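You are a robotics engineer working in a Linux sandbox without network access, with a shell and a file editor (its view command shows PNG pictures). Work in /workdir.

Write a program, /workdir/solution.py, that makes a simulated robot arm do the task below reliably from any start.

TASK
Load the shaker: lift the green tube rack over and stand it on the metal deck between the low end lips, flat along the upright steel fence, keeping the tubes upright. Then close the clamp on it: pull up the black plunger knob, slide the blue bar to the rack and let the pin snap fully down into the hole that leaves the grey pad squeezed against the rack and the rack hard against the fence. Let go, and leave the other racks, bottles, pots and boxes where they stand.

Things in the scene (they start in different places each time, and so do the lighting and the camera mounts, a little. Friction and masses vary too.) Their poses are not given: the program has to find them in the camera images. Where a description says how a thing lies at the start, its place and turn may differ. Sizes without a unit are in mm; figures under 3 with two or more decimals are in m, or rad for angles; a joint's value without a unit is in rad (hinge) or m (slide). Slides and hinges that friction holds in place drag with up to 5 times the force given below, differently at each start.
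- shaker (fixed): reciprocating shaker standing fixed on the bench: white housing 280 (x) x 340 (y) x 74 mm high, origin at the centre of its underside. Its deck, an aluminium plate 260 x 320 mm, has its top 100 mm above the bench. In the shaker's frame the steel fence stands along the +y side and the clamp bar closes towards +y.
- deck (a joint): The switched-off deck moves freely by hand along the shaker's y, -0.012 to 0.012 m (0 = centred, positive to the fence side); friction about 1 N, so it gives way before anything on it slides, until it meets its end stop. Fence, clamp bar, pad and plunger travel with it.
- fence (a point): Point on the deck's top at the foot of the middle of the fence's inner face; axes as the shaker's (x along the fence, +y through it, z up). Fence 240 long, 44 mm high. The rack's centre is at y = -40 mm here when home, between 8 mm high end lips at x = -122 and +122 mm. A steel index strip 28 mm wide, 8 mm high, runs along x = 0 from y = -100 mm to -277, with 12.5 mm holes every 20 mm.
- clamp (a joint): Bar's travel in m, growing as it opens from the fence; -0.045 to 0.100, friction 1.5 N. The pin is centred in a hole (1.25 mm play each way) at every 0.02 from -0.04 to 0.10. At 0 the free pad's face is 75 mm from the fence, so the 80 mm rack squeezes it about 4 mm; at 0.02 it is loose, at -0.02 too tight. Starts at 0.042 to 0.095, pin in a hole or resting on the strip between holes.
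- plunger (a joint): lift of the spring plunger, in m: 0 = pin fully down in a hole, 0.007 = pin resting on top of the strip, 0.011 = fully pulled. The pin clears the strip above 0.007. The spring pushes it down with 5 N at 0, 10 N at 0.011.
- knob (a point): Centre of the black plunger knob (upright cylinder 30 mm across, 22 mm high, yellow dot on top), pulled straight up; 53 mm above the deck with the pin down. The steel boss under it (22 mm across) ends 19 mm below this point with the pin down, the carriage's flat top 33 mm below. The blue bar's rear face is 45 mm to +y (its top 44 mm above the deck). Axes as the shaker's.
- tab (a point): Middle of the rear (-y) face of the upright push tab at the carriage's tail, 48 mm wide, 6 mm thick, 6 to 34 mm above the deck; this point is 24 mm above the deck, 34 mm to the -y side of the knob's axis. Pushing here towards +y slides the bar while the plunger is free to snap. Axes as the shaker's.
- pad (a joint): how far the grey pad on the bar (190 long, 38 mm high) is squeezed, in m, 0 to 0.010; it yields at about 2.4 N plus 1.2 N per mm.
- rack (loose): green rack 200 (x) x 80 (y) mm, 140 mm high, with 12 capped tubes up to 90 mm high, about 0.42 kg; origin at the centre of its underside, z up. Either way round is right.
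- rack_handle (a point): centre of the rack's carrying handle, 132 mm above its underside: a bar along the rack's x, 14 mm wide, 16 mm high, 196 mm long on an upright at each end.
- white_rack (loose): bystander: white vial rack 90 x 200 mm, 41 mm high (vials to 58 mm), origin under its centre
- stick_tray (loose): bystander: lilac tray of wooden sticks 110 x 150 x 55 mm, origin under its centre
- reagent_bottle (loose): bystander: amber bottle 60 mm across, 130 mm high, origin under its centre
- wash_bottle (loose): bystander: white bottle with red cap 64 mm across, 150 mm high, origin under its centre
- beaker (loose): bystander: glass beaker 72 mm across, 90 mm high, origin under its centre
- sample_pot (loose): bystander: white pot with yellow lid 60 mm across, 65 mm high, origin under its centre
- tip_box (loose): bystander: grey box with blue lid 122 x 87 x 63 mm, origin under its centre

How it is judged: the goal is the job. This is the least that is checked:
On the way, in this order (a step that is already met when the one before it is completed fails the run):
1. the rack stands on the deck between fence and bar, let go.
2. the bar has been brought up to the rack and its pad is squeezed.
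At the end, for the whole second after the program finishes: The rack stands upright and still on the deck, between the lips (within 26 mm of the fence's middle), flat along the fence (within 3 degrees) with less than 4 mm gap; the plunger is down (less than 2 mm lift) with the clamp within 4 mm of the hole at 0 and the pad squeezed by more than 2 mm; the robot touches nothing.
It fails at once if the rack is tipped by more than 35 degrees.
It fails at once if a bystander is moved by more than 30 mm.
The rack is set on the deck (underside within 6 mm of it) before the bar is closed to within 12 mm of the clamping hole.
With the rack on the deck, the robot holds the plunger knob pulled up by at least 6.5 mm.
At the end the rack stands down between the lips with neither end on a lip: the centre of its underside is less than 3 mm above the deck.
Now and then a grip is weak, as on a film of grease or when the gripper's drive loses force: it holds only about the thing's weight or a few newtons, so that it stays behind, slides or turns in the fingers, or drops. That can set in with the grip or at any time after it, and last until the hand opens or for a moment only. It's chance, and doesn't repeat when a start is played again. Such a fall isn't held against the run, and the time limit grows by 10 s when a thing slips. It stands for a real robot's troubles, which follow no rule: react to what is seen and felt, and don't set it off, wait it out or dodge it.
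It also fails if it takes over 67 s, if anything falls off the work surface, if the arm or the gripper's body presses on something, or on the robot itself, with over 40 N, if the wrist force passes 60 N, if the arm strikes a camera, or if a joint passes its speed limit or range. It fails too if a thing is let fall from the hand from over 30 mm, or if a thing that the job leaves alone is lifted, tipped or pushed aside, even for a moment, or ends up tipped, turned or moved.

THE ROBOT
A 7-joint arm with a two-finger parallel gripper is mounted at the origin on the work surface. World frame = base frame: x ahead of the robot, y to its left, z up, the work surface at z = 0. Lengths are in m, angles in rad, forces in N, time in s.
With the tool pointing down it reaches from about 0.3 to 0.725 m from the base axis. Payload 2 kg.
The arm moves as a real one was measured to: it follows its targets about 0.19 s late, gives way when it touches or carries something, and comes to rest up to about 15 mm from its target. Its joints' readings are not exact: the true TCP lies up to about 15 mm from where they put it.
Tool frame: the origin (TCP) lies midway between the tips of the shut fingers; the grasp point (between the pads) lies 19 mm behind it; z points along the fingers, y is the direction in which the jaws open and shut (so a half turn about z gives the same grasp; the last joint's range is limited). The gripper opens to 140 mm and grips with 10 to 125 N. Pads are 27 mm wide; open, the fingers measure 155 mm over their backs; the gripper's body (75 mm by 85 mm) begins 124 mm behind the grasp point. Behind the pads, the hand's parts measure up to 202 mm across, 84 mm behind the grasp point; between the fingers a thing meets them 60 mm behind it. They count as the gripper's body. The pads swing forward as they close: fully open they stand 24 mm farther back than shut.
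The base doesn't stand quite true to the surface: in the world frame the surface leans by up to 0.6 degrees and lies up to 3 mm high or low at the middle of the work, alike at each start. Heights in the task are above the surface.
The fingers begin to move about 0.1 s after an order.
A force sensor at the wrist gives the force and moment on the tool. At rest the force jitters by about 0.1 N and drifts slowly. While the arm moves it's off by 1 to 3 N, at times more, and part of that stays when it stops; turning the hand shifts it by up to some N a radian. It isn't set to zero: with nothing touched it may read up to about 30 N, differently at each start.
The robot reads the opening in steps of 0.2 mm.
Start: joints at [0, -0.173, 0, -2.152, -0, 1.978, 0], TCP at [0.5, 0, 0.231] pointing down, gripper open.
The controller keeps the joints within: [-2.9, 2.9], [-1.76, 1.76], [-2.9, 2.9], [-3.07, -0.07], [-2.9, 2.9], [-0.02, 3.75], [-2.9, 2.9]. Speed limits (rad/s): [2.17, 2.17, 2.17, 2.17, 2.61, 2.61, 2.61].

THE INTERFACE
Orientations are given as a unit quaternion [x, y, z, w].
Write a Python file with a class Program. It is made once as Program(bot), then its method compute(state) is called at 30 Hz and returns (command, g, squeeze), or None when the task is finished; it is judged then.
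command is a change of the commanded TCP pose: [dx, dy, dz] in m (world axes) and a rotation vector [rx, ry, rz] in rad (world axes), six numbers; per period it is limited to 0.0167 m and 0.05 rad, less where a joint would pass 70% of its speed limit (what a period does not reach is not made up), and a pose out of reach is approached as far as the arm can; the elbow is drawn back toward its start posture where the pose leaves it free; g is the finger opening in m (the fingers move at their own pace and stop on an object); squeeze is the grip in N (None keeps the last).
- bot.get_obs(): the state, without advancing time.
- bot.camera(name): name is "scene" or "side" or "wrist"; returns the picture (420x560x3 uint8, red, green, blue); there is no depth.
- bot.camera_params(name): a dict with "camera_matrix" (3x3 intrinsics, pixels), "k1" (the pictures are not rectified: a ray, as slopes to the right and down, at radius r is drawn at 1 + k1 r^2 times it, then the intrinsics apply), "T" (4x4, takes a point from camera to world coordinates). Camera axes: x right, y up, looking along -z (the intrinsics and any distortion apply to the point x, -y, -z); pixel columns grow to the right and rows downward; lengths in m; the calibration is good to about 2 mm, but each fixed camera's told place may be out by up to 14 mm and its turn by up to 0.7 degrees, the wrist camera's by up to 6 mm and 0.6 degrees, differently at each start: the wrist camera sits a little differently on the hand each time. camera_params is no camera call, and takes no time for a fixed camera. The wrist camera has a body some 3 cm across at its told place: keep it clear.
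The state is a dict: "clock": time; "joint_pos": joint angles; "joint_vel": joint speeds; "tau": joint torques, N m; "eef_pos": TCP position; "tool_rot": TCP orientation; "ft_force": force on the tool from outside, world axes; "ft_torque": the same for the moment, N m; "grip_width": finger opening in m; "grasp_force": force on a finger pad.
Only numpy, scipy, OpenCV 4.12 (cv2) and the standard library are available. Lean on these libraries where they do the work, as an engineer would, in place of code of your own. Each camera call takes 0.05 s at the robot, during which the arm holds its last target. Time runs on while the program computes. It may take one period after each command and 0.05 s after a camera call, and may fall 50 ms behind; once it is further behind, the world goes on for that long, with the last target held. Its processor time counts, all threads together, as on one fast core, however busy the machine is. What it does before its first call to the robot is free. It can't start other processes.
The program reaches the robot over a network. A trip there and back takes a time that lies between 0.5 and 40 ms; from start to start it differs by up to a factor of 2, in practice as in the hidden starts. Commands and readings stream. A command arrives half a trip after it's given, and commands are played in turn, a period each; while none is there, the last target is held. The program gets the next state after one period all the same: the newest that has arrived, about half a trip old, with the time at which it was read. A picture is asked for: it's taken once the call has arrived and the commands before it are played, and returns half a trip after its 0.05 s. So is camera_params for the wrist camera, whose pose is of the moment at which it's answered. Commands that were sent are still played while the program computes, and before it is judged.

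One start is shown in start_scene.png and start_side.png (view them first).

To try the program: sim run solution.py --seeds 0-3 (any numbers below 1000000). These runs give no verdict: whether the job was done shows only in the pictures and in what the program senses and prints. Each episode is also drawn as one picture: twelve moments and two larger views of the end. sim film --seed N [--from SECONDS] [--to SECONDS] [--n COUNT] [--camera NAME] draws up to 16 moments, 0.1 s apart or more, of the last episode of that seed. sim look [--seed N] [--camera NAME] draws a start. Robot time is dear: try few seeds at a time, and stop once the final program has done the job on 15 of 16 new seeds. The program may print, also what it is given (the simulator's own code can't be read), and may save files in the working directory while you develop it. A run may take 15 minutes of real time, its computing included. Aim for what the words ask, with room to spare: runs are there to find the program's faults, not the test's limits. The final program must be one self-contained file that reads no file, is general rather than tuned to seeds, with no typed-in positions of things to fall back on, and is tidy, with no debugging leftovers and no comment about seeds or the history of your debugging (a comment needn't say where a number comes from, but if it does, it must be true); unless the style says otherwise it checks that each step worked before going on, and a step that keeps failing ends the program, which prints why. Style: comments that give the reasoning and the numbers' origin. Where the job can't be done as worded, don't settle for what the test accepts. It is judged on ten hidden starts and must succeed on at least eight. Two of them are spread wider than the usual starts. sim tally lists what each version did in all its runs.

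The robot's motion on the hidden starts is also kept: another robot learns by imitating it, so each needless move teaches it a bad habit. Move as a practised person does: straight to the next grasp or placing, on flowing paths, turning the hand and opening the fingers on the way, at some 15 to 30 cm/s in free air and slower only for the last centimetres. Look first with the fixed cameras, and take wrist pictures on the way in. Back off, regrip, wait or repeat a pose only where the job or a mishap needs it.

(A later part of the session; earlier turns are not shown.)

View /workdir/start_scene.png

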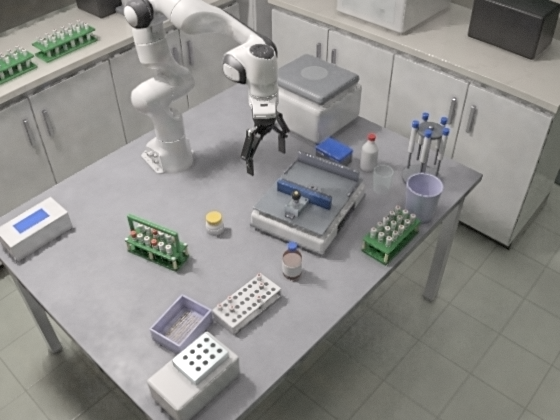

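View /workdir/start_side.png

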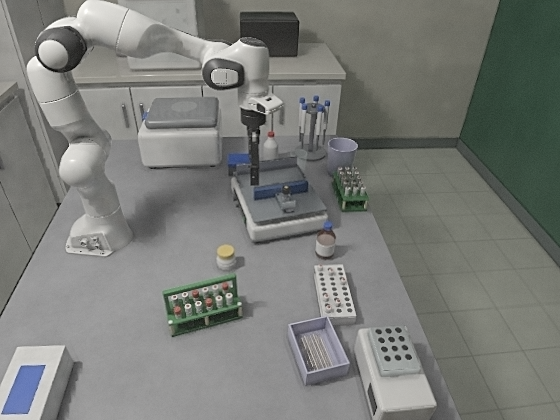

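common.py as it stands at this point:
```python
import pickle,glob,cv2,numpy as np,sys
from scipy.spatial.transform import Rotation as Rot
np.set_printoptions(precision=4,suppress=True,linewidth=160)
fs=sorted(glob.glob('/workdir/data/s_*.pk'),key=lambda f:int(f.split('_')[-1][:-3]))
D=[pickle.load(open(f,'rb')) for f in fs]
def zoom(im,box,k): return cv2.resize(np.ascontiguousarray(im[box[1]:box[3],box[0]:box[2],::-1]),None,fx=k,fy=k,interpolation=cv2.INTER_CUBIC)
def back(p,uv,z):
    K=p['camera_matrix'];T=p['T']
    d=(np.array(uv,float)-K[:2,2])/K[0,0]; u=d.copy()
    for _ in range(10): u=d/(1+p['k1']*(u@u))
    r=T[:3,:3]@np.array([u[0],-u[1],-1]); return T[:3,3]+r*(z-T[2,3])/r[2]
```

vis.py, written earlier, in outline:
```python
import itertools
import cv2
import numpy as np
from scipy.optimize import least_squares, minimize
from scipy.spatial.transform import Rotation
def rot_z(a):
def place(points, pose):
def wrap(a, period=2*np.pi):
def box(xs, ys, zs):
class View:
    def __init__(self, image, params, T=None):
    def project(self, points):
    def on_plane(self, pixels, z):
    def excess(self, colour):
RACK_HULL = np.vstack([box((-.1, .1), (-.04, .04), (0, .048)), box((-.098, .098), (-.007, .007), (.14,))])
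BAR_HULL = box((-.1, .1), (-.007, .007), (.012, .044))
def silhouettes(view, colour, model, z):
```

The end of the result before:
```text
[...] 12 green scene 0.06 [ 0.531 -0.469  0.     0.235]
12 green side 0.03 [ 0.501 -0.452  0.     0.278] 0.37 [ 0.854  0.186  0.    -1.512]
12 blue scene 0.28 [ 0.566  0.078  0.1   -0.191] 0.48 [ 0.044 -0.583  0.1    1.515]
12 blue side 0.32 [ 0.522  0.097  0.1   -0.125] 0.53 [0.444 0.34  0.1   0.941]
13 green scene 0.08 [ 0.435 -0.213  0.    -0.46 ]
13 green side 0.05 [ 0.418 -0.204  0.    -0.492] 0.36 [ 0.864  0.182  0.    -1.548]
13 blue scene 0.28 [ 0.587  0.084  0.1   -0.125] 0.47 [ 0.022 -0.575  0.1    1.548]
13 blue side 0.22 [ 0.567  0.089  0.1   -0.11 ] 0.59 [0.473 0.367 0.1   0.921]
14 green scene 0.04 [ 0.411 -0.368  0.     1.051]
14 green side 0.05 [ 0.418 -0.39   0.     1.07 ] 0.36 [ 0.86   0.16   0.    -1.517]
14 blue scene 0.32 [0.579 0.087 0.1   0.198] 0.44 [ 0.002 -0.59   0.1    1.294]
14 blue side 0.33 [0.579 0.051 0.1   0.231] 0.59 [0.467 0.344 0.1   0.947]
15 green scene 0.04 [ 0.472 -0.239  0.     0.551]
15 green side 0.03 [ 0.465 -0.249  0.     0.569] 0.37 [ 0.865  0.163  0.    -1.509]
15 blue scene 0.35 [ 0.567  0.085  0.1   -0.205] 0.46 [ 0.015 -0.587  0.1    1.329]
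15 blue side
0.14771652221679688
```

```bash
cd /workdir; cat >> vis.py <<'E'

def line(a, b, step=4.0):
    """Samples (point, tangent) along a straight edge given in mm."""
    a, b = np.array(a, float), np.array(b, float)
    n = max(2, int(np.linalg.norm(b - a) / step))
    points = a + (b - a) * ((np.arange(n) + .5) / n)[:, None]
    return np.stack([points, points + (b - a) / np.linalg.norm(b - a)], 1) / 1000

def circle(centre, radius, n=12):
    a = np.linspace(0, 2 * np.pi, n, endpoint=False)
    points = centre + radius * np.stack([np.cos(a), np.sin(a), 0 * a], 1)
    return np.stack([points, points + np.stack([-np.sin(a), np.cos(a), 0 * a], 1)], 1) / 1000

def profiles(view, edges, offsets):
    uv = view.project(edges)
    at, along = uv[:, 0], uv[:, 1] - uv[:, 0]
    along /= np.linalg.norm(along, axis=1, keepdims=True) + 1e-9
    normal = along[:, ::-1] * [1, -1]
    grid = (at[:, None] + normal[:, None] * offsets[:, None]).astype(np.float32)
    gx, gy = (cv2.remap(g, grid, None, cv2.INTER_LINEAR) for g in view.gradients)
    strength = np.linalg.norm(gx * normal[:, :1, None] + gy * normal[:, 1:, None], axis=2)
    cross = np.linalg.norm(gx * along[:, :1, None] + gy * along[:, 1:, None], axis=2)
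    return at, normal, np.maximum(strength - cross, 0)

def grads(self):
    if not hasattr(self,'_g'):
        soft = cv2.GaussianBlur(self.image.astype(np.float32), (0, 0), 0.8)
        self._g=[cv2.Sobel(soft, cv2.CV_32F, *d, scale=1 / 8) for d in ((1, 0), (0, 1))]
    return self._g
View.gradients=property(grads)

def match(view, edges, reach):
    offsets = np.arange(-reach - .5, reach + .6, .5)
    at, normal, s = profiles(view, edges, offsets)
    peak = (s[:, 1:-1] >= s[:, :-2]) & (s[:, 1:-1] > s[:, 2:])
    k = np.argmax(peak * np.sqrt(s[:, 1:-1]) * np.exp(-.5 * (offsets[1:-1] / reach) ** 2), axis=1)
    i = np.arange(len(k))
    a, b, c = s[i, k], s[i, k + 1], s[i, k + 2]
    shift = offsets[k + 1] + .25 * (a - c) / np.minimum(a - 2 * b + c, -1e-6) * peak[i,k]
    weight = peak[i, k] * np.clip((b - 1.5) / 6, 0, 1)
    return at + normal * shift[:, None], normal, weight

def fit_edges(view, model, guess, sigma, reaches=(5, 3, 2, 2)):
    p = np.array(guess, float)
    for reach in reaches:
        seen, normal, weight = match(view, model(p), reach)
        def miss(p): return ((view.project(model(p)[:, 0]) - seen) * normal).sum(1)
        r = miss(p)
        J = np.stack([(miss(p + d) - r) / 1e-4 for d in np.eye(len(p)) * 1e-4], 1)
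        step = np.zeros(len(p))
        for _ in range(6):
            w = weight / (1 + ((r + J @ step) / (reach / 4)) ** 2) / 4
            step = np.linalg.solve(J.T * w @ J + np.diag(np.power(sigma, -2.0)), -J.T * w @ r - (p - guess) / np.square(sigma))
        p += step
    return p, weight * (np.abs(miss(p)) < 1), miss(p), weight

def blobs(view, colour, level, least=12):
    e = view.excess(colour)
    n, labels, stats, centres = cv2.connectedComponentsWithStats((e > level).astype(np.uint8))
    keep = 1 + np.flatnonzero(stats[1:, 4] >= least)
    return centres[keep], stats[keep, 4]
E
cat > t2.py <<'E'
from common import *
from vis import *
import time
np.set_printoptions(precision=1)
# fingertips
names=[];E=[]
W,T,Z=12.5,7,-24
for s in (-1,1):
    for n,e in (('tip',line((-W,s*70,Z),(W,s*70,Z),1.5)),('front',line((-W,s*71,Z),(-W,s*(69+T),Z),.7)),('far',line((W,s*70,Z-1),(W,s*70,Z-25),1.5)),('back',line((-W,s*(70+T),Z-1),(-W,s*(70+T),Z-25),1.5))):
        names+= [n+str(s)]*len(e);E.append(e)
E=np.vstack(E);names=np.array(names)
out=[];P=[];RES=[]
for d in D:
    st=d['st'];R=Rot.from_quat(st['tool_rot']).as_matrix();v=View(*d['wrist'])
    model=lambda p:(E+p)@R.T+st['eef_pos']
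    g=np.array(list(itertools.product(np.arange(-8,9),np.arange(-8,9),(-4,0,4))))*1e-3
    sc=[np.sqrt(profiles(v,model(p),np.zeros(1))[2]).sum() for p in g]
    p0=g[np.argmax(sc)]
    p,inl,r,w=fit_edges(v,model,p0,[.005]*3,(3,2,2))
    print(p0*1e3,p*1e3,round(inl.mean(),2));P.append(p)
    RES.append([np.median(r[(names==n)&(w>.3)]) for n in np.unique(names)])
    im=zoom(v.image,(0,0,560,420),4)
    for u in v.project(model(p)[:,0]): cv2.circle(im,tuple(((u+.5)*4).astype(int)),1,(0,0,255),-1)
    out.append(np.hstack([im[880:1320,260:480],im[880:1320,1380:1600]]))
print(np.mean(P,0)*1e3,np.std(P,0)*1e3);print(np.unique(names),np.nanmedian(RES,0))
cv2.imwrite('a.png',np.vstack([np.hstack(out[i:i+4]) for i in range(0,16,4)]))
E
python3 t2.py
```

View /workdir/a.png

```text
[ 4. -1.  0.] [ 3.8 -0.7 -0.5] 0.69
[ 2.  4. -4.] [ 2.2  4.1 -3.1] 0.68
[4. 0. 0.] [ 3.9 -0.4  0.1] 0.92
[ 0.  0. -4.] [-0.4  0.3 -4.6] 0.85
[-5. -1.  0.] [-4.7 -0.9  1. ] 0.85
[-1.  1.  4.] [-0.7  0.6  3.5] 0.73
[1. 2. 0.] [ 0.7  1.7 -2.4] 0.82
[ 1. -1. -4.] [ 0.9 -0.7 -4.3] 0.79
[2. 3. 0.] [ 2.2  3.  -1.2] 0.74
[-1. -2. -4.] [-0.6 -2.  -2.6] 0.91
[3. 4. 0.] [3.5 4.4 1.6] 0.89
[ 5. -1.  4.] [ 4.8 -1.3  2.6] 0.81
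[-2.  2. -4.] [-2.   1.4 -5.4] 0.74
[ 0. -2.  0.] [-0.2 -2.4 -2.1] 0.78
[ 2. -1. -4.] [ 2.2 -0.7 -2.1] 0.92
[-1.  6. -4.] [-0.6  6.5 -4.2] 0.77
[ 0.9  0.8 -1.5] [2.4 2.5 2.6]
['back-1' 'back1' 'far-1' 'far1' 'front-1' 'front1' 'tip-1' 'tip1'] [-0.  -0.1 -0.1 -0.1 -0.4  0.8  0.1  0.1]
```

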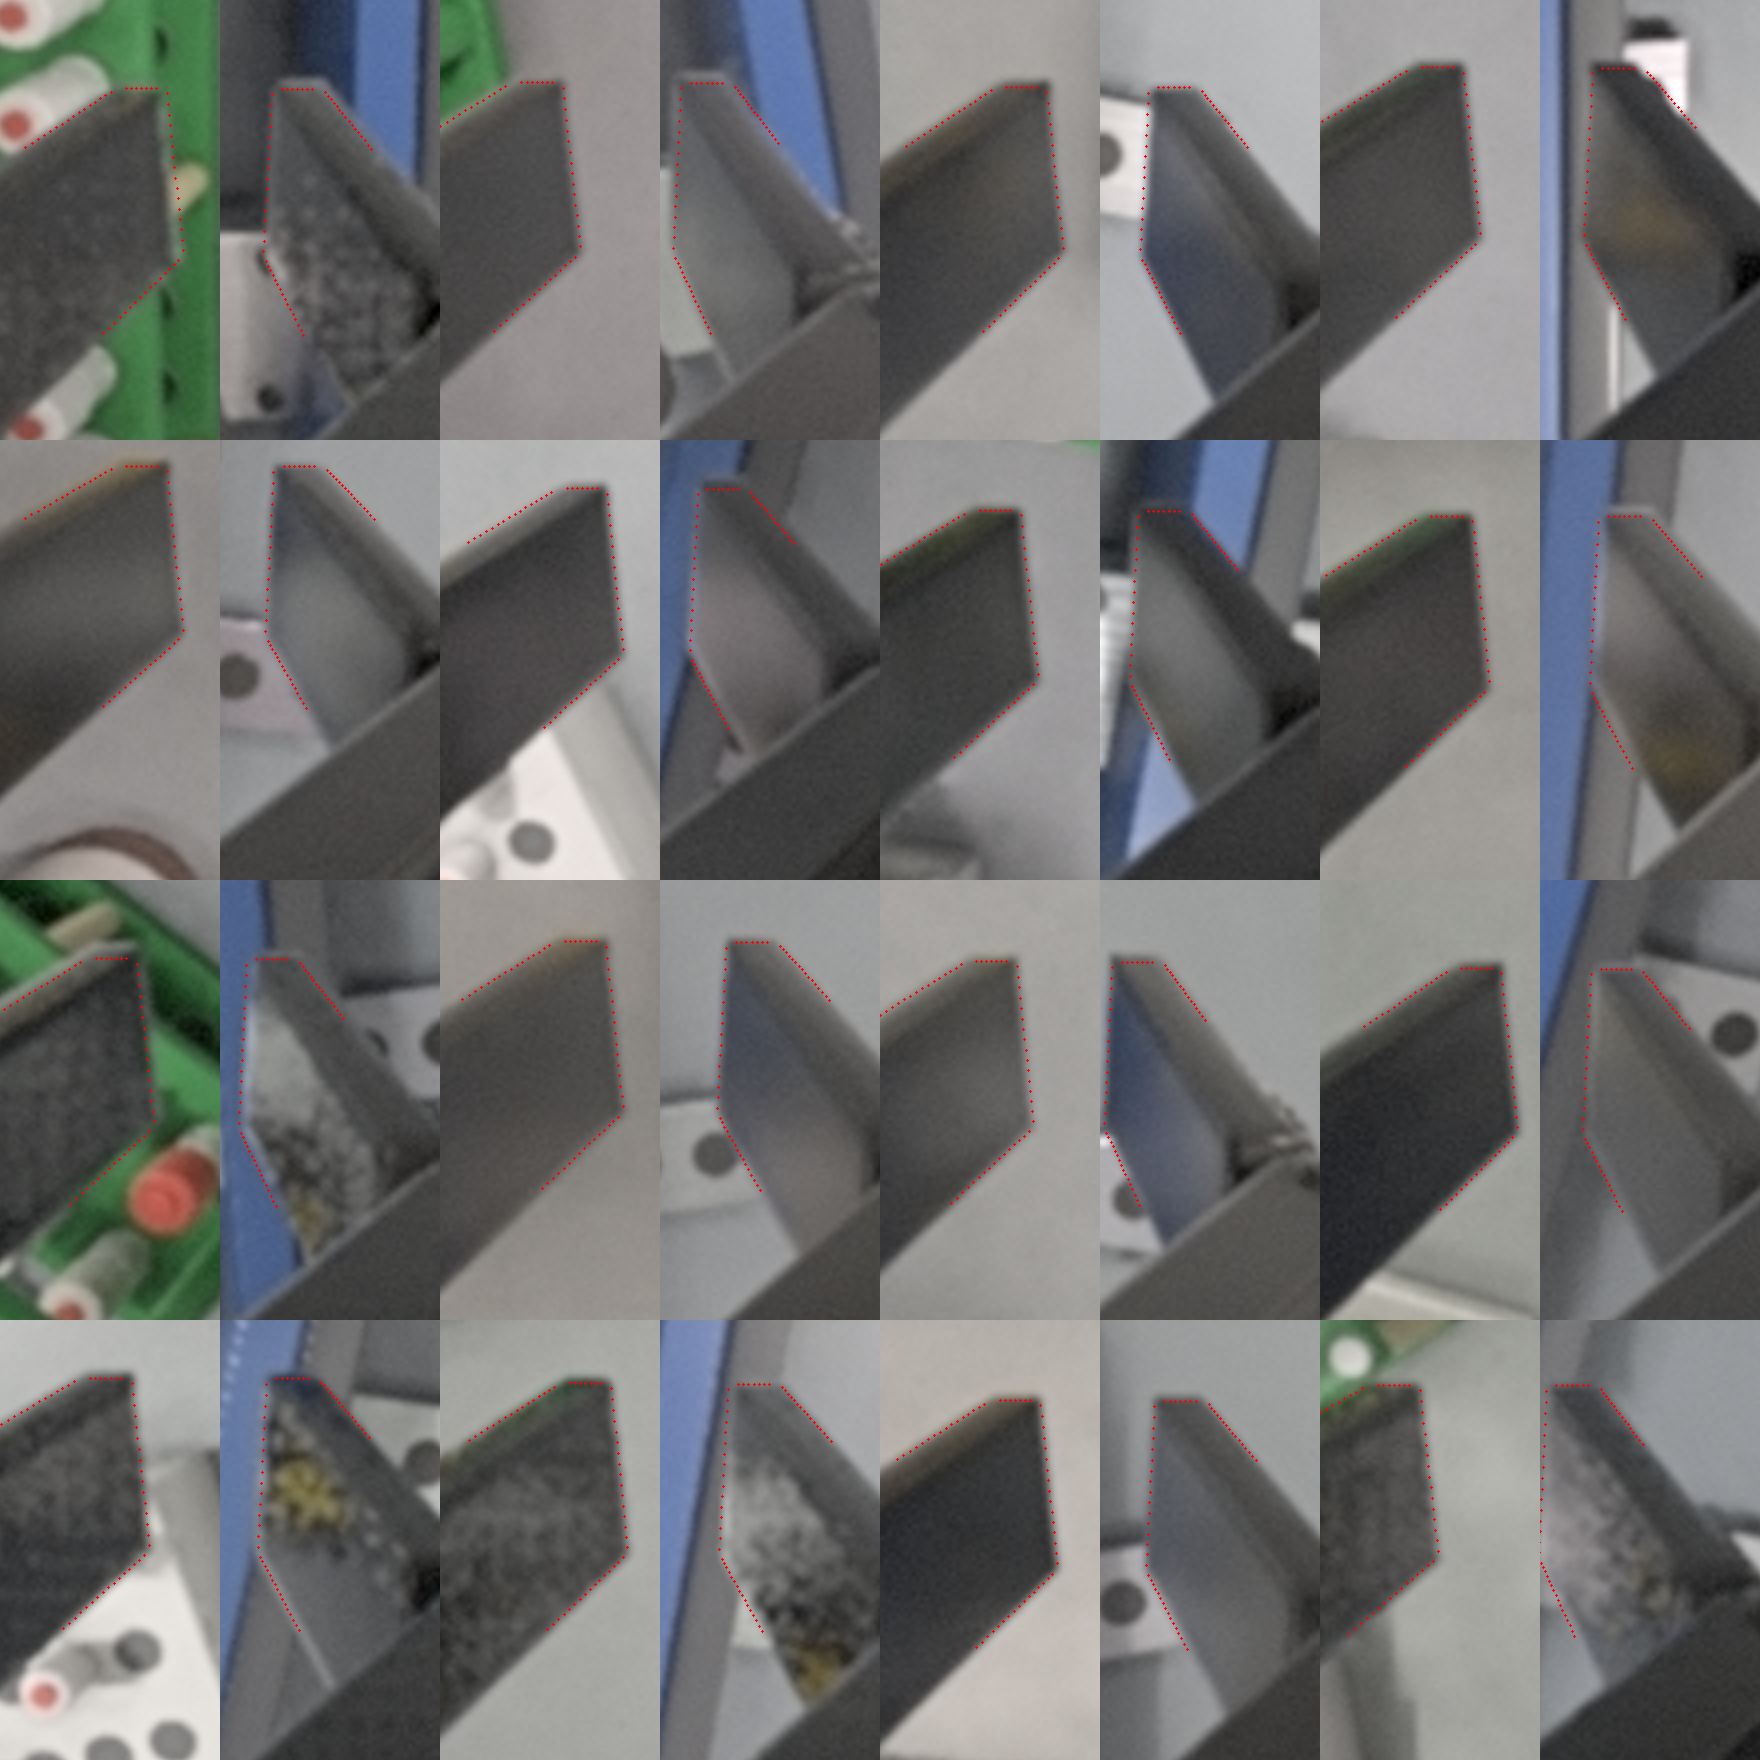

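```bash
cd /workdir; cat >> vis.py <<'E'

def tips():
    return np.vstack([e for y in (-1, 1) for e in (
        line((-12.5, 70 * y, -24), (12.5, 70 * y, -24), 1.5), line((-13, 71 * y, -24), (-13, 76 * y, -24), 1),
        line((12.5, 70 * y, -25), (12.5, 70 * y, -49), 1.5), line((-12.5, 77 * y, -25), (-12.5, 77 * y, -49), 1.5))])
TIPS = tips()
def edge_score(view, edges):
    """edges (..., N, 2, 3)"""
    s = profiles(view, edges.reshape(-1, 2, 3), np.zeros(1))[2]
    return np.sqrt(np.minimum(s, 25)).reshape(edges.shape[:-2]).sum(-1)
def mount_error(view, pos, R):
    model = lambda p: (TIPS + p) @ R.T + pos
    grid = box(*[np.arange(-8, 9, 1.3) / 1000] * 2, (-.004, 0, .004))
    start = grid[np.argmax(np.concatenate([edge_score(view, model(g[:, None, None])) for g in np.array_split(grid,3)]))]
    return fit_edges(view, model, start, [.005] * 3, (3, 2, 2))[:2]
E
cat > t3.py <<'E'
from common import *
from vis import *
np.set_printoptions(precision=1)
DECK={'near':line((-130,-288,0),(-130,28,0),6),'far':line((130,-288,0),(130,-100,0),6),'rear':line((-128,-290,0),(128,-290,0),5),
'fin':line((-118,0,44),(118,0,44),6),'fout':line((-118,9,44),(118,9,44),6),'foot':line((-118,0,0),(118,0,0),6),'fend':line((-120,1,44),(-120,8,44),2),
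'lipo':line((-126,-85,8),(-126,-2,8)),'lipi':line((-122,-85,8),(-122,-2,8)),'send':line((-13,-277,8),(13,-277,8),3),'sfront':line((-13,-100,8),(13,-100,8),3)}
CAR={'brear':line((-98,45,44),(98,45,44),5),'bfront':line((-98,59,44),(98,59,44),5),'bnear':line((-100,46,44),(-100,58,44),2),'bfar':line((100,46,44),(100,58,44),2),'pad':line((-93,73,40),(93,73,40),5),'pnear':line((-95,64,40),(-95,72,40),2),
'cn':line((-24,-26,20),(-24,43,20)),'cf':line((24,-26,20),(24,43,20)),'tab':line((-22,-34,34),(22,-34,34),3)}
KNOB=np.vstack([circle(np.array([0,0,64]),15,16),circle(np.array([0,0,64]),6.5,12)])
names=np.array([k for M in (DECK,CAR) for k in M for _ in M[k]]+['knob']*16+['dot']*12)
DE=np.vstack(list(DECK.values()));CA=np.vstack(list(CAR.values()))
def model(p): # knob pose x y z yaw, q, lift
    return place(np.vstack([DE+[0,.15+p[4],0],CA,KNOB+[0,0,p[5]]]),p)
out=[];RES=[];RECT=[]
for i,d in enumerate(D):
    st=d['st'];R=Rot.from_quat(st['tool_rot']).as_matrix();v=View(*d['wrist'])
    e,_=mount_error(v,st['eef_pos'],R); v.t=v.t-R@e
    bar=silhouettes(View(*d['scene']),'blue',BAR_HULL,.1)[0][1]
    c,a=blobs(v,'yellow',.2);w=v.on_plane(c,.167);k=np.argmin(np.linalg.norm(w[:,:2]-place([0,-.052,0],bar)[:2],axis=1))
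    ys=bar[3]+np.arange(-.15,.15,.01)
    yaw=ys[np.argmax(edge_score(v,np.array([place(CA,[*w[k,:2],.1,y]) for y in ys])))]
    qs=np.arange(.035,.1,.001);sc=edge_score(v,np.array([place(DE+[0,.15+q,0],[*w[k,:2],.1,yaw]) for q in qs]))
    p,inl,r,wt=fit_edges(v,model,[*w[k,:2],.1,yaw,qs[np.argmax(sc)],.003],[.01,.01,.01,.05,.01,.005])
    print(i,p*1e3,qs[np.argmax(sc)].round(3),inl.mean().round(2),a[k],(place([0,.052,0],p)-bar[:3])*1e3)
    RES.append([np.median(r[(names==n)&(wt>.3)]) if ((names==n)&(wt>.3)).any() else np.nan for n in np.unique(names)])
    im=zoom(v.image,(0,0,560,420),2)
    for u,o in zip(v.project(model(p)[:,0]),inl): cv2.circle(im,tuple(((u+.5)*2).astype(int)),1,(0,255,0) if o>.3 else (0,0,255),-1)
    out.append(im[60:760,300:])
    g=np.stack(np.meshgrid(np.arange(-300,-80,.25),np.arange(-30,30,.25)),-1)[...,::-1];g=np.dstack([g,np.full(g.shape[:2],8)])/1000+[0,.15+p[4],0]
    RECT.append(cv2.remap(v.image[...,::-1],v.project(place(g,p)).astype(np.float32),None,cv2.INTER_CUBIC))
for n,m,s in zip(np.unique(names),np.nanmedian(RES,0),np.nanstd(RES,0)):print(n,m.round(2),s.round(2))
cv2.imwrite('a.png',np.vstack([np.hstack(out[i:i+2]) for i in range(0,6,2)]))
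for im in RECT:
    for y in range(-290,-80,20): cv2.line(im,((y+300)*4,0),((y+300)*4,50),(0,0,255))
cv2.imwrite('b.png',np.vstack([np.hstack(RECT[i:i+2]) for i in range(0,16,2)]))
E
python3 t3.py
```

View /workdir/a.png

View /workdir/b.png

```text
0 [589.2  71.9  96.2  41.7  51.5   8.1] 0.049 0.53 221 [ 20.6 -34.5  -3.8]
1 [581.5  75.9 101.7 226.4  39.3   0.4] 0.039 0.53 223 [ -1.4 -10.3   1.7]
2 [ 529.6   -0.8  100.6 -208.2   74.8    5.7] 0.077 0.64 238 [  9.3 -30.7   0.6]
3 [543.5  31.1  98.2  45.5  46.    4.1] 0.046 0.71 211 [-4.6  4.2 -1.8]
4 [ 571.2    4.4   98.9 -117.6   92.7    4.5] 0.093 0.51 217 [11.6 -0.2 -1.1]
5 [ 572.7   29.5  101.4 -169.2   69.5    5.8] 0.069 0.31 196 [ 21.9 -18.5   1.4]
6 [ 562.7   55.2   98.8 -125.6   65.1    4.8] 0.065 0.5 116 [  9.7 -25.9  -1.2]
7 [562.8  35.2  99.5 -60.3  46.5   5.6] 0.045 0.6 233 [ 0.2 -8.8 -0.5]
8 [566.9  44.4 101.6 139.3  66.    5.7] 0.067 0.64 220 [-34.6  20.5   1.6]
9 [600.5   2.9 100.9 129.1  63.1   4.8] 0.064 0.48 146 [ 12.3 -23.5   0.9]
10 [ 574.5  -21.1  102.  -175.5   88.3    1.8] 0.089 0.5 250 [ -6.4 -29.7   2. ]
11 [ 522.4   28.   101.9 -236.2   74.     4.1] 0.074 0.72 243 [16.6  7.4  1.9]
12 [ 533.9   37.1  102.  -164.6   82.3    3.5] 0.081 0.59 243 [-24.1  10.    2. ]
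13 [ 575.    28.3   99.9 -116.6   92.8    4.6] 0.092 0.52 208 [-5.5 -4.5 -0.1]
14 [601.9   8.5 100.3 169.7  70.6   4.7] 0.071 0.52 115 [ 14.4 -26.8   0.3]
15 [ 553.    16.1   98.7 -222.7   91.6    4.2] 0.09 0.59 186 [ -2.9 -17.9  -1.3]
bfar 0.33 1.12
bfront 0.34 0.17
bnear -0.47 0.77
brear -0.52 0.46
cf 0.37 1.0
cn -0.35 0.67
dot -0.45 0.5
far 0.33 0.76
fend -0.49 0.65
fin 0.1 0.27
foot 0.47 0.5
fout -0.43 0.46
knob -0.15 0.35
lipi -0.02 0.38
lipo -0.19 0.54
near 0.11 0.3
pad -0.32 0.51
pnear -0.26 0.69
rear -0.06 0.25
send 0.22 0.89
sfront -0.33 0.86
tab 1.42 0.86
```

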